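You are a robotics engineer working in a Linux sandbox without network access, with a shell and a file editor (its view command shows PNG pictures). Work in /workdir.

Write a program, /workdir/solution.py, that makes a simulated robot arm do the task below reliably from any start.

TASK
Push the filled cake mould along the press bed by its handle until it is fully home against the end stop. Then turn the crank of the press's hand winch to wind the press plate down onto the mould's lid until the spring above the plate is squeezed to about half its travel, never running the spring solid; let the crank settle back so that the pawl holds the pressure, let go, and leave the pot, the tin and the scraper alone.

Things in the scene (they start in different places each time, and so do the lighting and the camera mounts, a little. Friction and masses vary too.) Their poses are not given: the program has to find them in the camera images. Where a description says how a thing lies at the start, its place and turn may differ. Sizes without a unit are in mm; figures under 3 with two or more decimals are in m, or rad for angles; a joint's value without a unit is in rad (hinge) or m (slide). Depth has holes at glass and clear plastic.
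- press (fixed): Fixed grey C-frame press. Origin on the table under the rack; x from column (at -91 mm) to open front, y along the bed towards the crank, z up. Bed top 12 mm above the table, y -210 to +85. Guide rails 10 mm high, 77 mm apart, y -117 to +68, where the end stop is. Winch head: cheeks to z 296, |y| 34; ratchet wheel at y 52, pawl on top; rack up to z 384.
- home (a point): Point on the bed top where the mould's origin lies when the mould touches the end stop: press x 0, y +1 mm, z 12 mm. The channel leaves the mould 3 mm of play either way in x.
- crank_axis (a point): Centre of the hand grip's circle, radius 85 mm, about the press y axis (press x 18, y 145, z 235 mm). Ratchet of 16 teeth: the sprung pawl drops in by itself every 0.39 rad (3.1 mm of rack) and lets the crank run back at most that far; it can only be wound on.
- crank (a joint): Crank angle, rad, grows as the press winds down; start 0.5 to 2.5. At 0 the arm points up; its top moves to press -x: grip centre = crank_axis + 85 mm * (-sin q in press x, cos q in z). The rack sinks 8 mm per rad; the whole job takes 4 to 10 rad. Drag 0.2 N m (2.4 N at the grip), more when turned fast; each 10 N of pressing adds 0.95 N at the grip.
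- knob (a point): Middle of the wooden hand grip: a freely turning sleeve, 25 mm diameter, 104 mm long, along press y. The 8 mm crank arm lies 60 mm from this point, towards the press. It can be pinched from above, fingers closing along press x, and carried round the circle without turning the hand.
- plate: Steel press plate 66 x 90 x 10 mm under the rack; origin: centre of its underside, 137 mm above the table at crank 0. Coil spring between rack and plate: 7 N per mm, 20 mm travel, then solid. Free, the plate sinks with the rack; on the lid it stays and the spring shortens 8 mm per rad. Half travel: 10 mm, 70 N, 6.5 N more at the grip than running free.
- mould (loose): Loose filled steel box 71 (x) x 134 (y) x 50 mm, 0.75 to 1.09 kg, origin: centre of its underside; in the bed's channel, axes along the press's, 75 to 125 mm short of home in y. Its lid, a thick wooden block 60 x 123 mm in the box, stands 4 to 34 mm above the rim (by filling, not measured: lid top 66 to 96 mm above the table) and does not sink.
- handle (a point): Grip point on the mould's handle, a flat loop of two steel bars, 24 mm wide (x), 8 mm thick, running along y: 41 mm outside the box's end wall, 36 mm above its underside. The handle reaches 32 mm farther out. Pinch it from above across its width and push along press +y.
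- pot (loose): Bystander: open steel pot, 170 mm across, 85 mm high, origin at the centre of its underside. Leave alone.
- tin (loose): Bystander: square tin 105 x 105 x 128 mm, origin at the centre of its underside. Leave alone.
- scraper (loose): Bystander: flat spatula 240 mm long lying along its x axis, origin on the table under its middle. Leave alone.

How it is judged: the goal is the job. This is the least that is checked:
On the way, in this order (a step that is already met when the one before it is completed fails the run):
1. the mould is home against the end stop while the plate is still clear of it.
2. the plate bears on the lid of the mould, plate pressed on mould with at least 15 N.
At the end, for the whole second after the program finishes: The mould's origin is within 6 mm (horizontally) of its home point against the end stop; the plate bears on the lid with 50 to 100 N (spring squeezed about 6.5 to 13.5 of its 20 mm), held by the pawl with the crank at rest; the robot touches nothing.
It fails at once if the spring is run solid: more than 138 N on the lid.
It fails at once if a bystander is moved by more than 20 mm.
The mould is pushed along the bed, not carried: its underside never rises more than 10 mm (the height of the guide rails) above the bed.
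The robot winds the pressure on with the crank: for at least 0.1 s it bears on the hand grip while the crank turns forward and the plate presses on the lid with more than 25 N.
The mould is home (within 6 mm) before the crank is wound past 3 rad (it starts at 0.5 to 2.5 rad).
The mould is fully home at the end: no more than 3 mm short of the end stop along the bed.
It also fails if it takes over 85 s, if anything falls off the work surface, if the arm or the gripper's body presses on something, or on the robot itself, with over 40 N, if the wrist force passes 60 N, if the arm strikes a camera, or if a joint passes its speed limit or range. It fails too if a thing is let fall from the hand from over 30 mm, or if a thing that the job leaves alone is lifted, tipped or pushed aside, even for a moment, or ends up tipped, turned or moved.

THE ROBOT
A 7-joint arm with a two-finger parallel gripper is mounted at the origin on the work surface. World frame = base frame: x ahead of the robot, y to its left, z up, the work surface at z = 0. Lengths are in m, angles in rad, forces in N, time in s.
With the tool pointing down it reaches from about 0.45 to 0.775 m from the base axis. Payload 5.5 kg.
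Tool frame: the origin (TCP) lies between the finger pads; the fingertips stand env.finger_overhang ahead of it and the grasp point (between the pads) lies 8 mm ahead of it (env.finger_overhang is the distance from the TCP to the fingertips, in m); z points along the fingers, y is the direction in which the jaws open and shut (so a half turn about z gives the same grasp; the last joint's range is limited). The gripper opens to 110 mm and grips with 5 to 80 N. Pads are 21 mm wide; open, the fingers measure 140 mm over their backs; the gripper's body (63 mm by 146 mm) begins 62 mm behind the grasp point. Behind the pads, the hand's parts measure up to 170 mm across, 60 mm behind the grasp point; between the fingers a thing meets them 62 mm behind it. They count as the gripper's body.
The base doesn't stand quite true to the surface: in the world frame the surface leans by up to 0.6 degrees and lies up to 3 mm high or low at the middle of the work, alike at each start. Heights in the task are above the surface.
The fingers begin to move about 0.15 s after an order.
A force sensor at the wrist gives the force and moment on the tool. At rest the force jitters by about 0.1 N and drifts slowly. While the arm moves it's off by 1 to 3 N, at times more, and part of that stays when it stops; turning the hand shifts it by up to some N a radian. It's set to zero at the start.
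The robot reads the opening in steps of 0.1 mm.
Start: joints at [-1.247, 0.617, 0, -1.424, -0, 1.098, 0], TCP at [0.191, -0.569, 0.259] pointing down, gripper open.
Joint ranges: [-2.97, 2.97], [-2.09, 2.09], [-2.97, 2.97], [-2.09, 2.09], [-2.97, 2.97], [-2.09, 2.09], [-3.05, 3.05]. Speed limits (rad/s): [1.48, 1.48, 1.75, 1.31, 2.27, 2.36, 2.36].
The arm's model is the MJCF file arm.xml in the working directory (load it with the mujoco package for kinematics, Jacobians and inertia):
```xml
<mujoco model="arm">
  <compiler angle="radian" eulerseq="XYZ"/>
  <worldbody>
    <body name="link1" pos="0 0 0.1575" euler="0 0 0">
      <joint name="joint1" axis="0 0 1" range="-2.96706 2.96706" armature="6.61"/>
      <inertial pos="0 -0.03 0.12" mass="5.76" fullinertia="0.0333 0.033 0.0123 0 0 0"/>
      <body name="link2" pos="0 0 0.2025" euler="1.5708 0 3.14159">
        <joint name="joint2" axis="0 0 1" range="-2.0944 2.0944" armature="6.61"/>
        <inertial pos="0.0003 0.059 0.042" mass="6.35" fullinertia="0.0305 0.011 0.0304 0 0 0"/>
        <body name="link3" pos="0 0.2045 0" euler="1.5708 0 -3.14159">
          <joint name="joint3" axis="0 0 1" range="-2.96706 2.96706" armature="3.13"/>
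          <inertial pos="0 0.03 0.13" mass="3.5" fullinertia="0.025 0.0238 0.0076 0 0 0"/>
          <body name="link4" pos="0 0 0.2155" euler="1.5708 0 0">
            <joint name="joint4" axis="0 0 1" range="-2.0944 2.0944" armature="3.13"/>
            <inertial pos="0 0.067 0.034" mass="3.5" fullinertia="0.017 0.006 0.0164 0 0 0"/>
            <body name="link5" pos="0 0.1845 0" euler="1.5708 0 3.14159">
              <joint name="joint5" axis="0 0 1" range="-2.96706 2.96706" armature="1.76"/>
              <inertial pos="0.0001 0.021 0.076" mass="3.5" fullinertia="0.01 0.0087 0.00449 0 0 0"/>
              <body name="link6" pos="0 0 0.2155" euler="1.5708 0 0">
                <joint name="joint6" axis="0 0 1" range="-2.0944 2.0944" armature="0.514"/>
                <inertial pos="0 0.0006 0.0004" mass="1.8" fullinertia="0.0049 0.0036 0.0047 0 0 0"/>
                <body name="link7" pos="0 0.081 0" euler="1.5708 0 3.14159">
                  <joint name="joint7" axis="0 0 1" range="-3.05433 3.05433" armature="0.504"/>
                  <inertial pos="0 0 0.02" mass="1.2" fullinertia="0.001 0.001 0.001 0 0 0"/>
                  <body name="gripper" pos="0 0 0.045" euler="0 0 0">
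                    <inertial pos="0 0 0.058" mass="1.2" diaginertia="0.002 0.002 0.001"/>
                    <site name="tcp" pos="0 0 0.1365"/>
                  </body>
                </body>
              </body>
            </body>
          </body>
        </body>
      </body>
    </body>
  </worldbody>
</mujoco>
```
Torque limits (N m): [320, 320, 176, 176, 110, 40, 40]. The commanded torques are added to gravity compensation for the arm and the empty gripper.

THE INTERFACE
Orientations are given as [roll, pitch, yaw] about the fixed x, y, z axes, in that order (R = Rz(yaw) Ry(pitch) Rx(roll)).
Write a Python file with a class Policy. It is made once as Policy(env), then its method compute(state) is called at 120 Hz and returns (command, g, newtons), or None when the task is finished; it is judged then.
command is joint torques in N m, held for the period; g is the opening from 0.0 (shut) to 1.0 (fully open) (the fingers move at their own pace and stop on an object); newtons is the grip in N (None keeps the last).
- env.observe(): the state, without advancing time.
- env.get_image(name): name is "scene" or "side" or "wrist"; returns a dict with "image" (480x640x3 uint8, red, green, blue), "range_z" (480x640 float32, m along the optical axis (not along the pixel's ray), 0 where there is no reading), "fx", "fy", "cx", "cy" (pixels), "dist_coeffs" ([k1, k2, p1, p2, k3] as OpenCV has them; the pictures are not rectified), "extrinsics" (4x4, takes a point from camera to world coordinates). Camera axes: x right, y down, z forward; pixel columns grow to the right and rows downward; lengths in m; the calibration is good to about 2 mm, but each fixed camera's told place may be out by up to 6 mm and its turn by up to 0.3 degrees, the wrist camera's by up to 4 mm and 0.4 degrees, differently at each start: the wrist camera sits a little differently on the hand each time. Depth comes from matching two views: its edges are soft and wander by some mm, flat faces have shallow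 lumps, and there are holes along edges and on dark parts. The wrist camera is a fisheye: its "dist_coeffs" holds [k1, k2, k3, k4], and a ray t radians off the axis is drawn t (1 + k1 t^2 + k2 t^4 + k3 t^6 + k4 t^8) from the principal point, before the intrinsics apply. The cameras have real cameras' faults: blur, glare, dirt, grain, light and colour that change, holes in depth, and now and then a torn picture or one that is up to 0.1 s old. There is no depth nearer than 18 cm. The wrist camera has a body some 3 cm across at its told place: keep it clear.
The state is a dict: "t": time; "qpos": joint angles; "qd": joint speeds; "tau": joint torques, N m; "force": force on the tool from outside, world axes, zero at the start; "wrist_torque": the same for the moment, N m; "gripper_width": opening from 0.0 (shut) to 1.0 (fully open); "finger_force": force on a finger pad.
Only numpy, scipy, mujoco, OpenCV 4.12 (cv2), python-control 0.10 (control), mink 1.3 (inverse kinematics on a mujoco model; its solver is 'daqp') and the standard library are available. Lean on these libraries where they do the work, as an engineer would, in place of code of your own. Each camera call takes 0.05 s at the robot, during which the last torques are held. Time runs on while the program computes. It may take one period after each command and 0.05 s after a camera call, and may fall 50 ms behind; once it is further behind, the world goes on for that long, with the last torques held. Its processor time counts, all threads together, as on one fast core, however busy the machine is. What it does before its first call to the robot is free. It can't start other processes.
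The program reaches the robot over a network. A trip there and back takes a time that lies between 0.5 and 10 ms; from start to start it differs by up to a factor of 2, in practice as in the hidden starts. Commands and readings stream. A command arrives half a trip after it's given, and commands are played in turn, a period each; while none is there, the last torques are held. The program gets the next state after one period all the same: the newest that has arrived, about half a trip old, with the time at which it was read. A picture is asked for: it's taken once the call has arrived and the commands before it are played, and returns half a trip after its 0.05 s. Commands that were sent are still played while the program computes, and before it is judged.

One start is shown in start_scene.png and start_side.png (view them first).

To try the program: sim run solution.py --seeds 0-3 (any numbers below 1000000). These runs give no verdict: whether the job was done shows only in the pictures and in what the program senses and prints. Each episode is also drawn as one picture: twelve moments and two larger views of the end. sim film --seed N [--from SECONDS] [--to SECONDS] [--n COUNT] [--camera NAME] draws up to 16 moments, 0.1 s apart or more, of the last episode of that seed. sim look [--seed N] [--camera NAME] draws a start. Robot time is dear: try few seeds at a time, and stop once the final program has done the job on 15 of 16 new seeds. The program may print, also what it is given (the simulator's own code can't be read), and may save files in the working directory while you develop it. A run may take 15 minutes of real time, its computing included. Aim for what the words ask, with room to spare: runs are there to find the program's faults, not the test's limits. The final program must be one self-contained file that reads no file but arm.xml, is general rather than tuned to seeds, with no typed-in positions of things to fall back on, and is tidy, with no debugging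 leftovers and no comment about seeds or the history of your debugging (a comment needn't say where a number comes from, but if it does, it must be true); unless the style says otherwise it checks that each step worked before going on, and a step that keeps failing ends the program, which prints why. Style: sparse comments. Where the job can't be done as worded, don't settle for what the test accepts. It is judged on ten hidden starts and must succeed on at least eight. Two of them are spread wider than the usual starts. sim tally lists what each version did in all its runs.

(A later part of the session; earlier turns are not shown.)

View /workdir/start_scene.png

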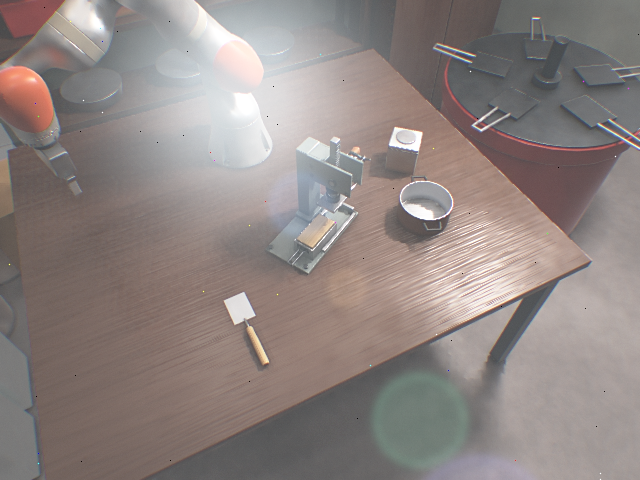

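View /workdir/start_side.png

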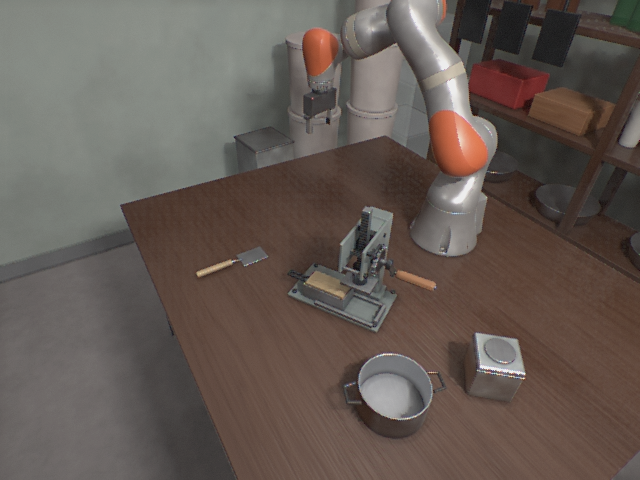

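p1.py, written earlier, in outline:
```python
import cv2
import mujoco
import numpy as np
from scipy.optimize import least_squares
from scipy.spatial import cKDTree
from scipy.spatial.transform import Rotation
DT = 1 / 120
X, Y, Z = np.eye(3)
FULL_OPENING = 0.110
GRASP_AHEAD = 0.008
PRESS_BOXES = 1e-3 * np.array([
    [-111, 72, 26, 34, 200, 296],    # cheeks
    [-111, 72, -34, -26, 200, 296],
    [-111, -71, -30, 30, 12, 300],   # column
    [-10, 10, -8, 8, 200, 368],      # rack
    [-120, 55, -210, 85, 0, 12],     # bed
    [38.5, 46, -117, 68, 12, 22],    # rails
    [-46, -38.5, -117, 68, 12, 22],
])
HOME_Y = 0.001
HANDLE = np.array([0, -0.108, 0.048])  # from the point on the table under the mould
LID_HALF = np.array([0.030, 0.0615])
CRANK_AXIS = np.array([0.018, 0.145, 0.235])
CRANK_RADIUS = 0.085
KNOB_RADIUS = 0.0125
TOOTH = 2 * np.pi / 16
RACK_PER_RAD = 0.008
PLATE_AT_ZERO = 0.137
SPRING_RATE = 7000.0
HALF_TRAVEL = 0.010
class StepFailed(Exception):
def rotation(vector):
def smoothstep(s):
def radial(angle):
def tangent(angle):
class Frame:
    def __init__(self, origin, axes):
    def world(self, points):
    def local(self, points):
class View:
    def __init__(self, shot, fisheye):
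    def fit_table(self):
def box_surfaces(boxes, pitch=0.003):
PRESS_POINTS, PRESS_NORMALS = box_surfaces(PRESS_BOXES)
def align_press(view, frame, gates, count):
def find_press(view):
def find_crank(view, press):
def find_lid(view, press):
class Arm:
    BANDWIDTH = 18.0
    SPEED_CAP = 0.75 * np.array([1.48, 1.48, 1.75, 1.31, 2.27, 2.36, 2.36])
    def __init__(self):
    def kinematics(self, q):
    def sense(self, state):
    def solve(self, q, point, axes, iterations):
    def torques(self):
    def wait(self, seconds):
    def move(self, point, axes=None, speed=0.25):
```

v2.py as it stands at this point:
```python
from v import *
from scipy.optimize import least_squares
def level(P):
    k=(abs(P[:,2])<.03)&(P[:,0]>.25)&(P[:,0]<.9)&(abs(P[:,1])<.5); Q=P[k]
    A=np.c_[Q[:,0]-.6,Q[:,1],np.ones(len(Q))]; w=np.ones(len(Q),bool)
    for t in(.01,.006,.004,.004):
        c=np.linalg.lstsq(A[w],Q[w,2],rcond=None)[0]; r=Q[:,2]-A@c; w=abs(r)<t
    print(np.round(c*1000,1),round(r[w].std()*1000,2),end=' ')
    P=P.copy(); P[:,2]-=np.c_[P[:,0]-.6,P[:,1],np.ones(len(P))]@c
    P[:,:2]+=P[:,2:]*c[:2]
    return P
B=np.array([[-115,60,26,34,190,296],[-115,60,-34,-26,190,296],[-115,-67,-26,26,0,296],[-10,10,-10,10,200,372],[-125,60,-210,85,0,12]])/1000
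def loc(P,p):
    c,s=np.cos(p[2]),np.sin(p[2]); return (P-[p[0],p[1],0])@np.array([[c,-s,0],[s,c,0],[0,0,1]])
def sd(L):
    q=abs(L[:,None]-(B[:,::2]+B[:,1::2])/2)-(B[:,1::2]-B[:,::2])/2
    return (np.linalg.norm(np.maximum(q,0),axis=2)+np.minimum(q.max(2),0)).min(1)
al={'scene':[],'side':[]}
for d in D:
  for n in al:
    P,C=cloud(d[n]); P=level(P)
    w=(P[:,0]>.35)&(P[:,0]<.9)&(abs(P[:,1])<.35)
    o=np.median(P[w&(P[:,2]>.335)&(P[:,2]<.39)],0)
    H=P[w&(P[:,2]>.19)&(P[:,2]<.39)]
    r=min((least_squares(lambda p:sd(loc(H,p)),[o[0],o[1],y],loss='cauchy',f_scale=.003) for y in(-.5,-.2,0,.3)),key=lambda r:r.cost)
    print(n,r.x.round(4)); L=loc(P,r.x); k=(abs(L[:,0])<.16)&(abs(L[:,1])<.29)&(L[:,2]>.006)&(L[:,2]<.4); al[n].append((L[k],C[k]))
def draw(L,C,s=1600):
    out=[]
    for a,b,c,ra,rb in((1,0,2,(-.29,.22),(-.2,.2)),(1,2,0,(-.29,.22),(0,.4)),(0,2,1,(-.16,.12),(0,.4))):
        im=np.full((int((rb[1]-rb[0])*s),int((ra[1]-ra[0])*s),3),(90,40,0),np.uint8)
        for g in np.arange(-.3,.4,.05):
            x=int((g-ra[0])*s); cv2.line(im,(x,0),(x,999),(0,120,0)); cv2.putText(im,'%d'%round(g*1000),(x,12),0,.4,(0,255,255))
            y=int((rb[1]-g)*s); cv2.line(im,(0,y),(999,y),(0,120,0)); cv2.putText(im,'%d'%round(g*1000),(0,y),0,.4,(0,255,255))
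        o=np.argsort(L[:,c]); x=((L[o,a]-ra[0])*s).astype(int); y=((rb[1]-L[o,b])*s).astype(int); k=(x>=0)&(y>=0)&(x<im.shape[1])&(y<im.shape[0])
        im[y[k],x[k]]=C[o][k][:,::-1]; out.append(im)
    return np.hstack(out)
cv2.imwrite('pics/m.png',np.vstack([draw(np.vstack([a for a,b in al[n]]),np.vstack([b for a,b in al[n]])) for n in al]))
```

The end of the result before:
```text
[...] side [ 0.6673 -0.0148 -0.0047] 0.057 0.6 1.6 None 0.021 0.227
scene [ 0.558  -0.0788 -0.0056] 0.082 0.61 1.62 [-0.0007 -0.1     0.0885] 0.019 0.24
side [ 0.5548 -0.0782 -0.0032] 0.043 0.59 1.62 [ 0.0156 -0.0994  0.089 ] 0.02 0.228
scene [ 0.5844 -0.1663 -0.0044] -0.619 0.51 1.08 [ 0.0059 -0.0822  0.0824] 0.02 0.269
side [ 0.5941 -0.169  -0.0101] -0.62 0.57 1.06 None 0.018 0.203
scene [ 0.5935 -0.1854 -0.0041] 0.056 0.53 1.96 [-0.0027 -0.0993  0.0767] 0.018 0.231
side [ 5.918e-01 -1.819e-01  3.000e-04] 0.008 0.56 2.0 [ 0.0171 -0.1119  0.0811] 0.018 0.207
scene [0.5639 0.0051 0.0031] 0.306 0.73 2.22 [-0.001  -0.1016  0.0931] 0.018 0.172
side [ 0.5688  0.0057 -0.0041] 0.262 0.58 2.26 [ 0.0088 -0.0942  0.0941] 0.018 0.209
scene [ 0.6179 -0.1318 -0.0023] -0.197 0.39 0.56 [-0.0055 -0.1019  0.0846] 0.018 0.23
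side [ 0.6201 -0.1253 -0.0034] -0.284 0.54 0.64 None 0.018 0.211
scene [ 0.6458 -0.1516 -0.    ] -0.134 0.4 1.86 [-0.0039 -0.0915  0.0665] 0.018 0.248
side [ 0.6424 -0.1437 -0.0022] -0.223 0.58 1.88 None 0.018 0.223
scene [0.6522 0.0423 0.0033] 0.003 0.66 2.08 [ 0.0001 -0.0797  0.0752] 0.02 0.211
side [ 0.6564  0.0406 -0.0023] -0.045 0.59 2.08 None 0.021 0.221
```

```bash
cd /workdir; cat p1.py - > cap2.py <<'E'

import pickle
DOWN=np.array([[0,-1,0],[-1,0,0],[0,0,-1.]])
class Policy:
    def __init__(s, env):
        s.env=env; s.arm=Arm(); s.g=s.run(); s.log=[]
    def compute(s, st):
        a=s.arm; a.sense(st)
        try: next(s.g)
        except StopIteration: return None
        tau=a.torques()
        s.log.append(np.r_[a.time,a.point,a.goal,st['force'],a.q,a.q_ref,tau,a.qd])
        return tau,a.opening/FULL_OPENING,a.grip
    def run(s):
        a=s.arm; d={n:[s.env.get_image(n) for _ in range(3)] for n in('scene','side')}
        name='data/w_%d.pkl'%int(abs(d['scene'][0]['extrinsics'][0,3])*1e6)
        v=View(d['side'][0],False); v.points=v.points[np.linalg.norm(v.points[:,:2]-a.point[:2],axis=1)>.13]
        f=yield from find_press(v); d['f']=(f.origin,f.axes); d['w']=[]
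        yield from a.swing(f.world([0,-.22,.26]),f.axes@DOWN)
        for p,t in(([0,-.22,.26],0),([0,-.2,.30],.45),([-.03,-.15,.42],0),([-.03,.1,.42],0)):
            yield from a.move(f.world(p),f.axes@rotation(t*X)@DOWN); yield from a.wait(.4)
            d['w'].append([])
            for i in range(3):
                d['w'][-1].append(s.env.get_image('wrist')); yield from a.wait(.05)
            print(a.time,(a.point-a.goal).round(4),a.force.round(1))
        d['log']=np.array(s.log); pickle.dump(d,open(name,'wb'))
E
sim run cap2.py --seeds 2,4,5,6
cat > v3.py <<'E'
import numpy as np,pickle,glob,cv2
W=[pickle.load(open(f,'rb')) for f in sorted(glob.glob('data/w_*'))]
if __name__=='__main__':
  rows=[]
  for d in W[:2]:
    rows.append(np.hstack([w[0]['image'][:,60:580,::-1] for w in d['w']]))
    rows.append(np.hstack([cv2.applyColorMap(np.uint8(np.clip(w[0]['range_z'][:,60:580]/.65,0,1)*255),cv2.COLORMAP_TURBO) for w in d['w']]))
  cv2.imwrite('pics/w.png',np.vstack([r[:380] for r in rows]))
E
python3 v3.py; python3 -c "import matplotlib"
```

View /workdir/pics/w.png

```text
seed 2: ran (10.42 s, 0.16 s of it while the program computed)
  peaks (forces smoothed over 0.04 s; joint_speed as a share of its limit): {'wrist_N': 2.85, 'joint_speed': 0.63}
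  printed:
    3.7083 [-0. -0. -0.] [-1.9  2.4  0. ]
    5.3167 [ 0. -0. -0.] [-2.1  2.2  0.8]
    6.9583 [ 0.  0. -0.] [-1.7  2.3 -0.2]
    9.0667 [ 0.  0. -0.] [-1.9  2.4 -0.1]
seed 4: ran (10.97 s, 0.11 s of it while the program computed)
  peaks (forces smoothed over 0.04 s; joint_speed as a share of its limit): {'wrist_N': 2.84, 'joint_speed': 0.65}
  printed:
    4.3083 [-0. -0.  0.] [6.7 4.2 0.2]
    5.925 [-0. -0.  0.] [7.  3.3 0.2]
    7.5667 [0. 0. 0.] [ 6.9  4.2 -0. ]
    9.675 [ 0. -0. -0.] [6.9 4.1 0.4]
seed 5: ran (10.72 s, 0.12 s of it while the program computed)
  peaks (forces smoothed over 0.04 s; joint_speed as a share of its limit): {'wrist_N': 2.89, 'joint_speed': 0.64}
  printed:
    3.975 [ 0. -0. -0.] [-0.  -6.4 -0.2]
    5.6 [ 0. -0.  0.] [-0.2 -8.5 -2.1]
    7.2667 [-0.     -0.      0.0001] [ 0.3 -6.4  0.1]
    9.4083 [-0.     -0.      0.0001] [ 0.3 -6.2  0.4]
seed 6: ran (10.75 s, 0.08 s of it while the program computed)
  peaks (forces smoothed over 0.04 s; joint_speed as a share of its limit): {'wrist_N': 2.9, 'joint_speed': 0.65}
  printed:
    4.0167 [ 0.0001 -0.      0.    ] [-5.5 -7.1 -0.2]
    5.65 [0.0001 0.0003 0.    ] [-5.1 -5.4 -1.2]
    7.3083 [ 0.      0.0001 -0.    ] [-5.5 -6.9 -0. ]
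    9.4417 [-0.     -0.0001  0.    ] [-5.5 -7.1  0.1]
seed 2 drawn, picture: /workdir/pics/film_12_2.png
seed 4 drawn, picture: /workdir/pics/film_12_4.png
seed 5 drawn, picture: /workdir/pics/film_12_5.png
seed 6 drawn, picture: /workdir/pics/film_12_6.png
4 run
```

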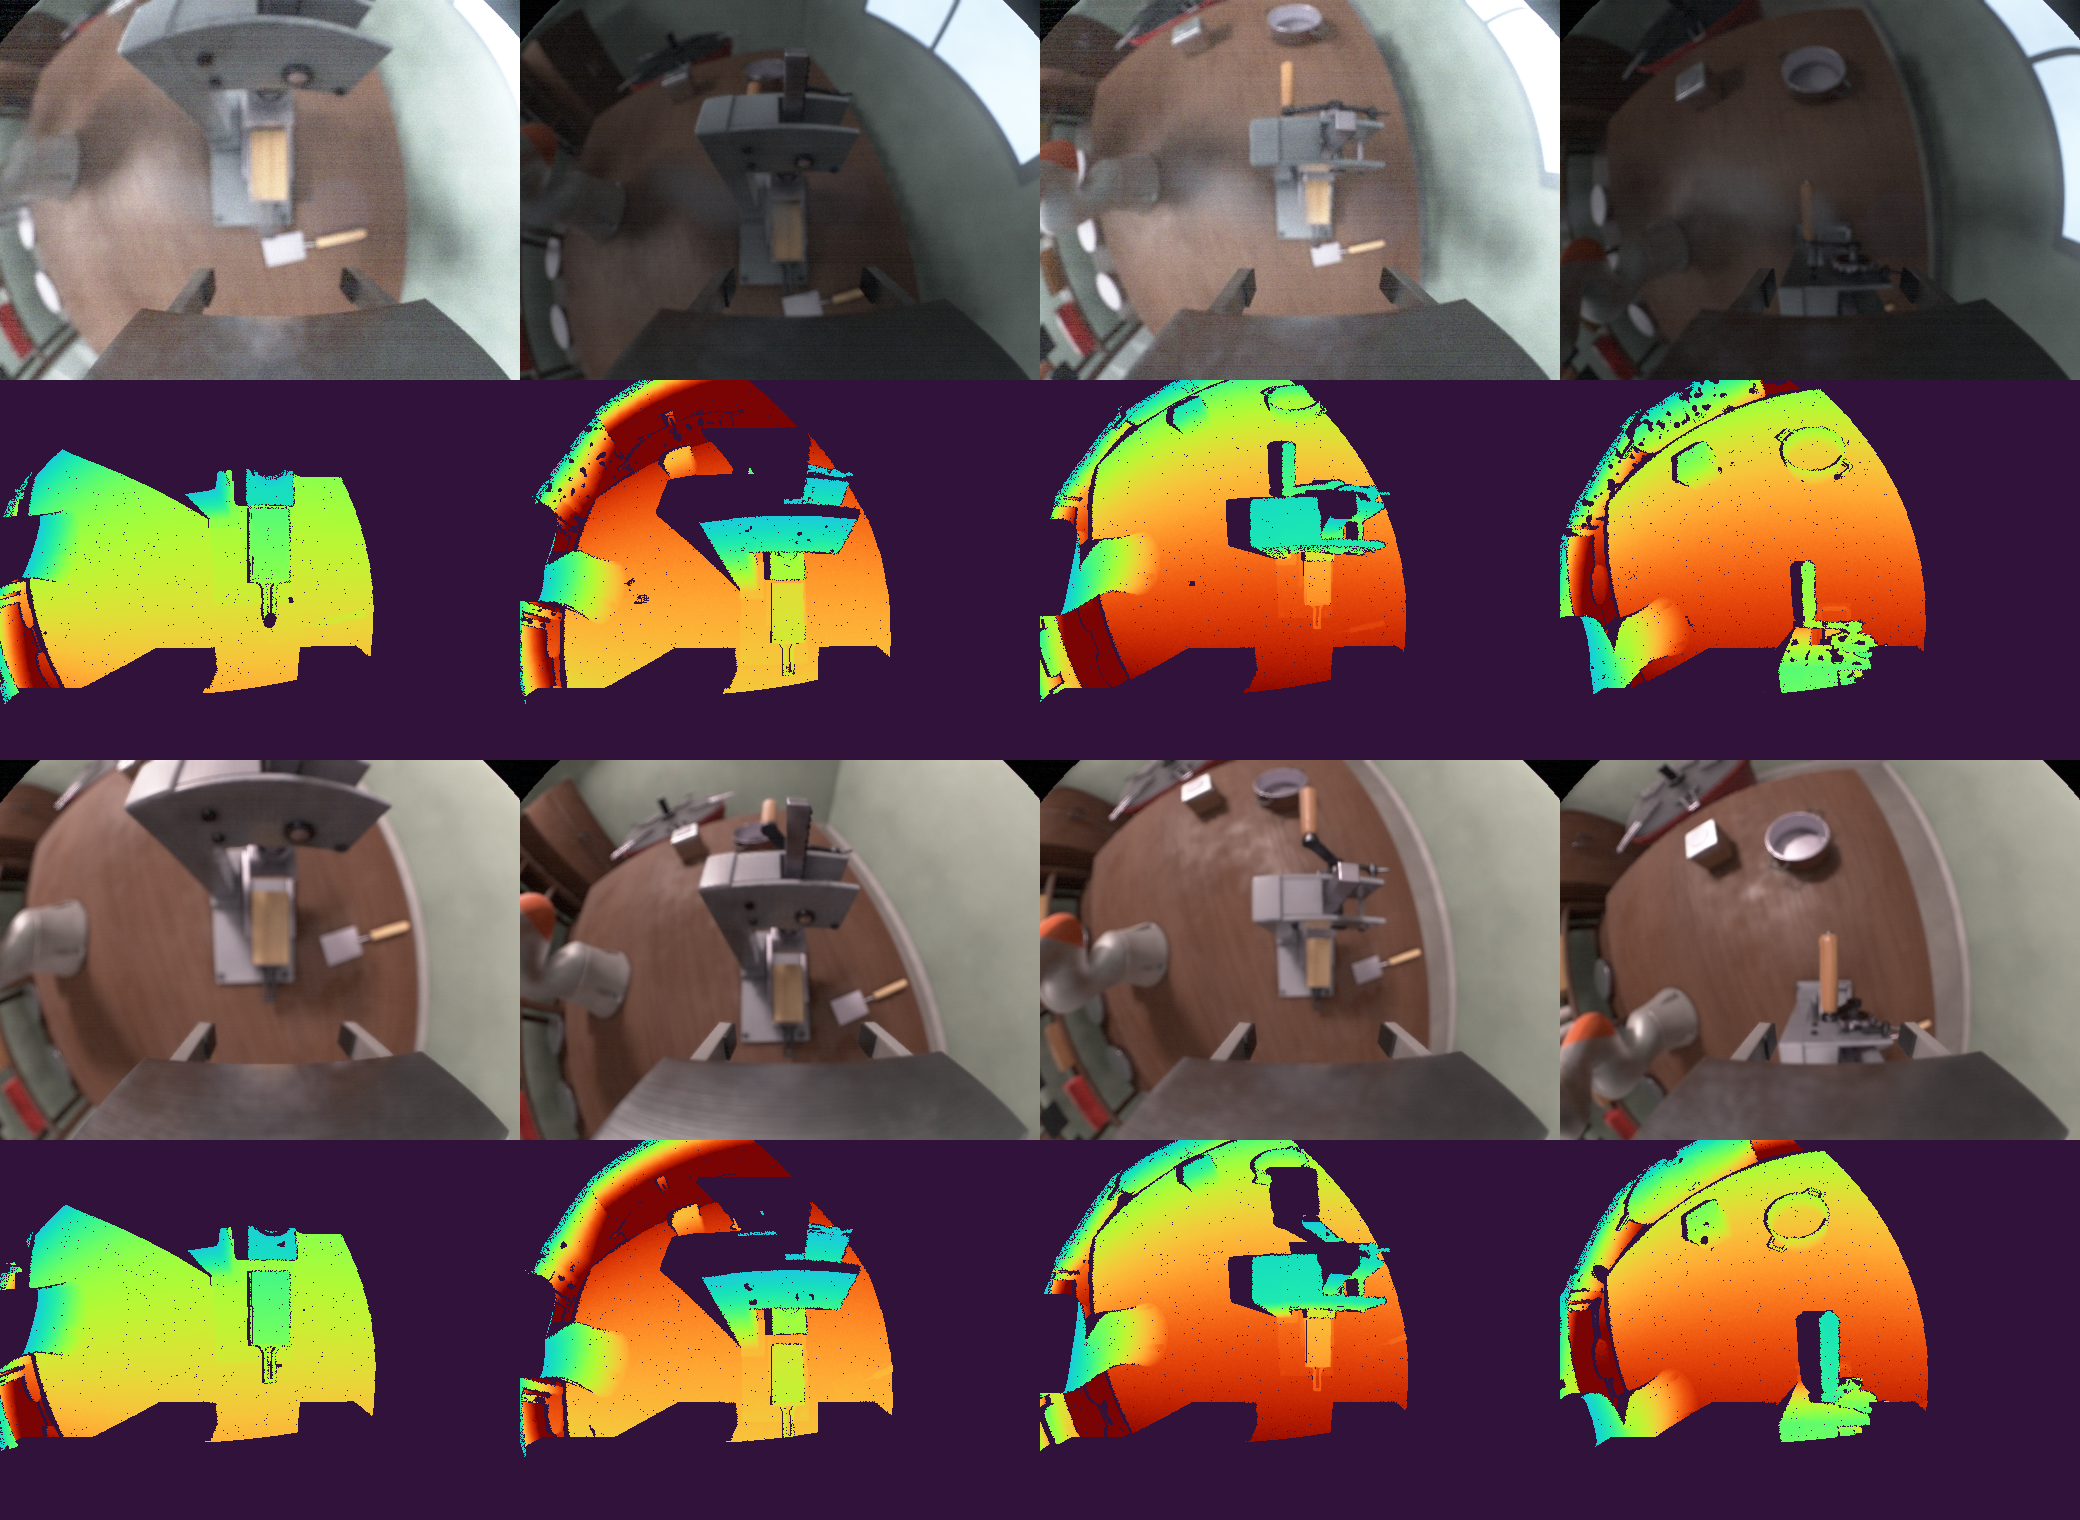

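```bash
cd /workdir; cat > t2.py <<'E'
from p1 import *
from v3 import W
np.set_printoptions(suppress=True,linewidth=160)
rows=[]
def hm(L,s=1500):
    im=np.zeros((int(.26*s),int(.48*s),3),np.uint8)
    o=np.argsort(L[:,2]); L=L[o]
    c=cv2.applyColorMap(np.uint8(np.clip(L[:,2]/.33,0,1)**.5*255)[:,None],cv2.COLORMAP_TURBO)[:,0]
    i=((L[:,0]+.15)*s).astype(int); j=((L[:,1]+.26)*s).astype(int); k=(i>=0)&(j>=0)&(i<im.shape[0]-1)&(j<im.shape[1]-1)
    for a in(0,1):
        for b in(0,1): im[i[k]+a,j[k]+b]=c[k]
    for g in np.arange(-.25,.25,.05):
        x=int((g+.26)*s); cv2.line(im,(x,0),(x,999),(160,160,160)); cv2.putText(im,'%d'%round(g*1000),(x,12),0,.4,(0,255,255))
        y=int((g+.15)*s); cv2.line(im,(0,y),(999,y),(160,160,160)); cv2.putText(im,'%d'%round(g*1000),(0,y),0,.4,(0,255,255))
    return im
for d in W:
    f=Frame(*d['f']); V=[View(w[0],True) for w in d['w']]
    def on(f,v):
        o=v.table.local(f.origin); a=v.table.axes.T@f.axes[:,0]
        return Frame(v.table.world([o[0],o[1],0]),v.table.axes@rotation(np.arctan2(a[1],a[0])*Z))
    fs=[]
    for v in V:
        g,sh=align_press(v,on(f,v),[.004]*20,1500); fs.append(g)
        try: l=find_lid(v,g)
        except StepFailed: l=np.zeros(3)
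        try: c=find_crank(v,g)
        except StepFailed: c=0
        L=g.local(v.points); bed=np.median(L[(abs(L[:,0]+.08)<.02)&(abs(L[:,1]+.13)<.05),2])
        print(g.origin.round(4),np.arctan2(g.axes[1,0],g.axes[0,0]).round(3),g.axes[:,2].round(4),round(sh,2),l.round(4),round(c,2),round(bed,4))
    print()
    rows.append(np.hstack([hm(on(fs[2],V[i]).local(V[i].points)) for i in(0,2,3)]))
    l=d['log']; print('track',abs(l[:,1:4]-l[:,4:7]).max(0))
cv2.imwrite('pics/m.png',np.vstack(rows))
E
python3 t2.py 2>/dev/null
```

View /workdir/pics/m.png

```text
[ 0.6421 -0.1551  0.0008] -0.201 [ 0.0026 -0.0049  1.    ] 1.0 [-0.0003 -0.0852  0.0675] 0 0.012
[ 0.6427 -0.1525  0.0008] -0.191 [ 0.0023 -0.0048  1.    ] 0.93 [-0.0015 -0.0921  0.0676] 0 0.0119
[ 0.6455 -0.1523  0.0012] -0.189 [ 0.0028 -0.0049  1.    ] 0.61 [-0.0049 -0.0911  0.0674] 1.86 0.0117
[ 0.644 -0.15   0.002] -0.237 [ 0.0027 -0.0052  1.    ] 0.55 [0. 0. 0.] 1.84 nan

track [0.00057636 0.00087871 0.00094564]
[ 0.6222 -0.1312 -0.0041] -0.264 [-0.0006 -0.0069  1.    ] 0.99 [-0.0026 -0.0985  0.0857] 0 0.0119
[ 0.623  -0.1262 -0.0025] -0.252 [ 0.0012 -0.0071  1.    ] 0.93 [-0.0046 -0.1041  0.0856] 0 0.0118
[ 0.6246 -0.1274 -0.0043] -0.252 [-0.0003 -0.0068  1.    ] 0.7 [-0.0064 -0.1042  0.0859] 0 0.0123
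[ 0.6216 -0.1259 -0.0039] -0.272 [-0.0002 -0.0068  1.    ] 0.5 [0. 0. 0.] 0.62 nan

track [0.00059381 0.00085118 0.00095018]
[ 0.5697  0.001  -0.0046] 0.279 [ 0.0004 -0.0045  1.    ] 0.99 [-0.0005 -0.0983  0.0932] 0 0.012
[ 0.5685  0.0072 -0.0037] 0.3 [-0.0007 -0.0049  1.    ] 0.93 [-0.0029 -0.1048  0.0931] 0 0.012
[ 0.571   0.0062 -0.0044] 0.302 [ 0.0001 -0.0048  1.    ] 0.66 [-0.0053 -0.103   0.0929] 2.24 0.0119
[ 0.5697  0.0069 -0.0036] 0.28 [ 0.     -0.0046  1.    ] 0.58 [0. 0. 0.] 2.22 nan

track [0.00057442 0.00087617 0.00088026]
[ 0.5828 -0.1822 -0.0021] -0.596 [-0.0029 -0.0055  1.    ] 0.99 [-0.0017 -0.0817  0.0828] 0 0.0121
[ 0.5852 -0.1783 -0.0033] -0.585 [-0.0007 -0.0062  1.    ] 0.9 [-0.0026 -0.0868  0.0829] 1.06 0.0121
[ 0.5882 -0.1812 -0.0019] -0.583 [-0.002  -0.0049  1.    ] 0.6 [-0.0067 -0.0859  0.0825] 1.06 0.0121
[ 0.6018 -0.1643 -0.0015] -0.433 [-0.0021 -0.0047  1.    ] 0.37 [0. 0. 0.] 0.98 nan

track [0.00057268 0.00069562 0.00089704]
```

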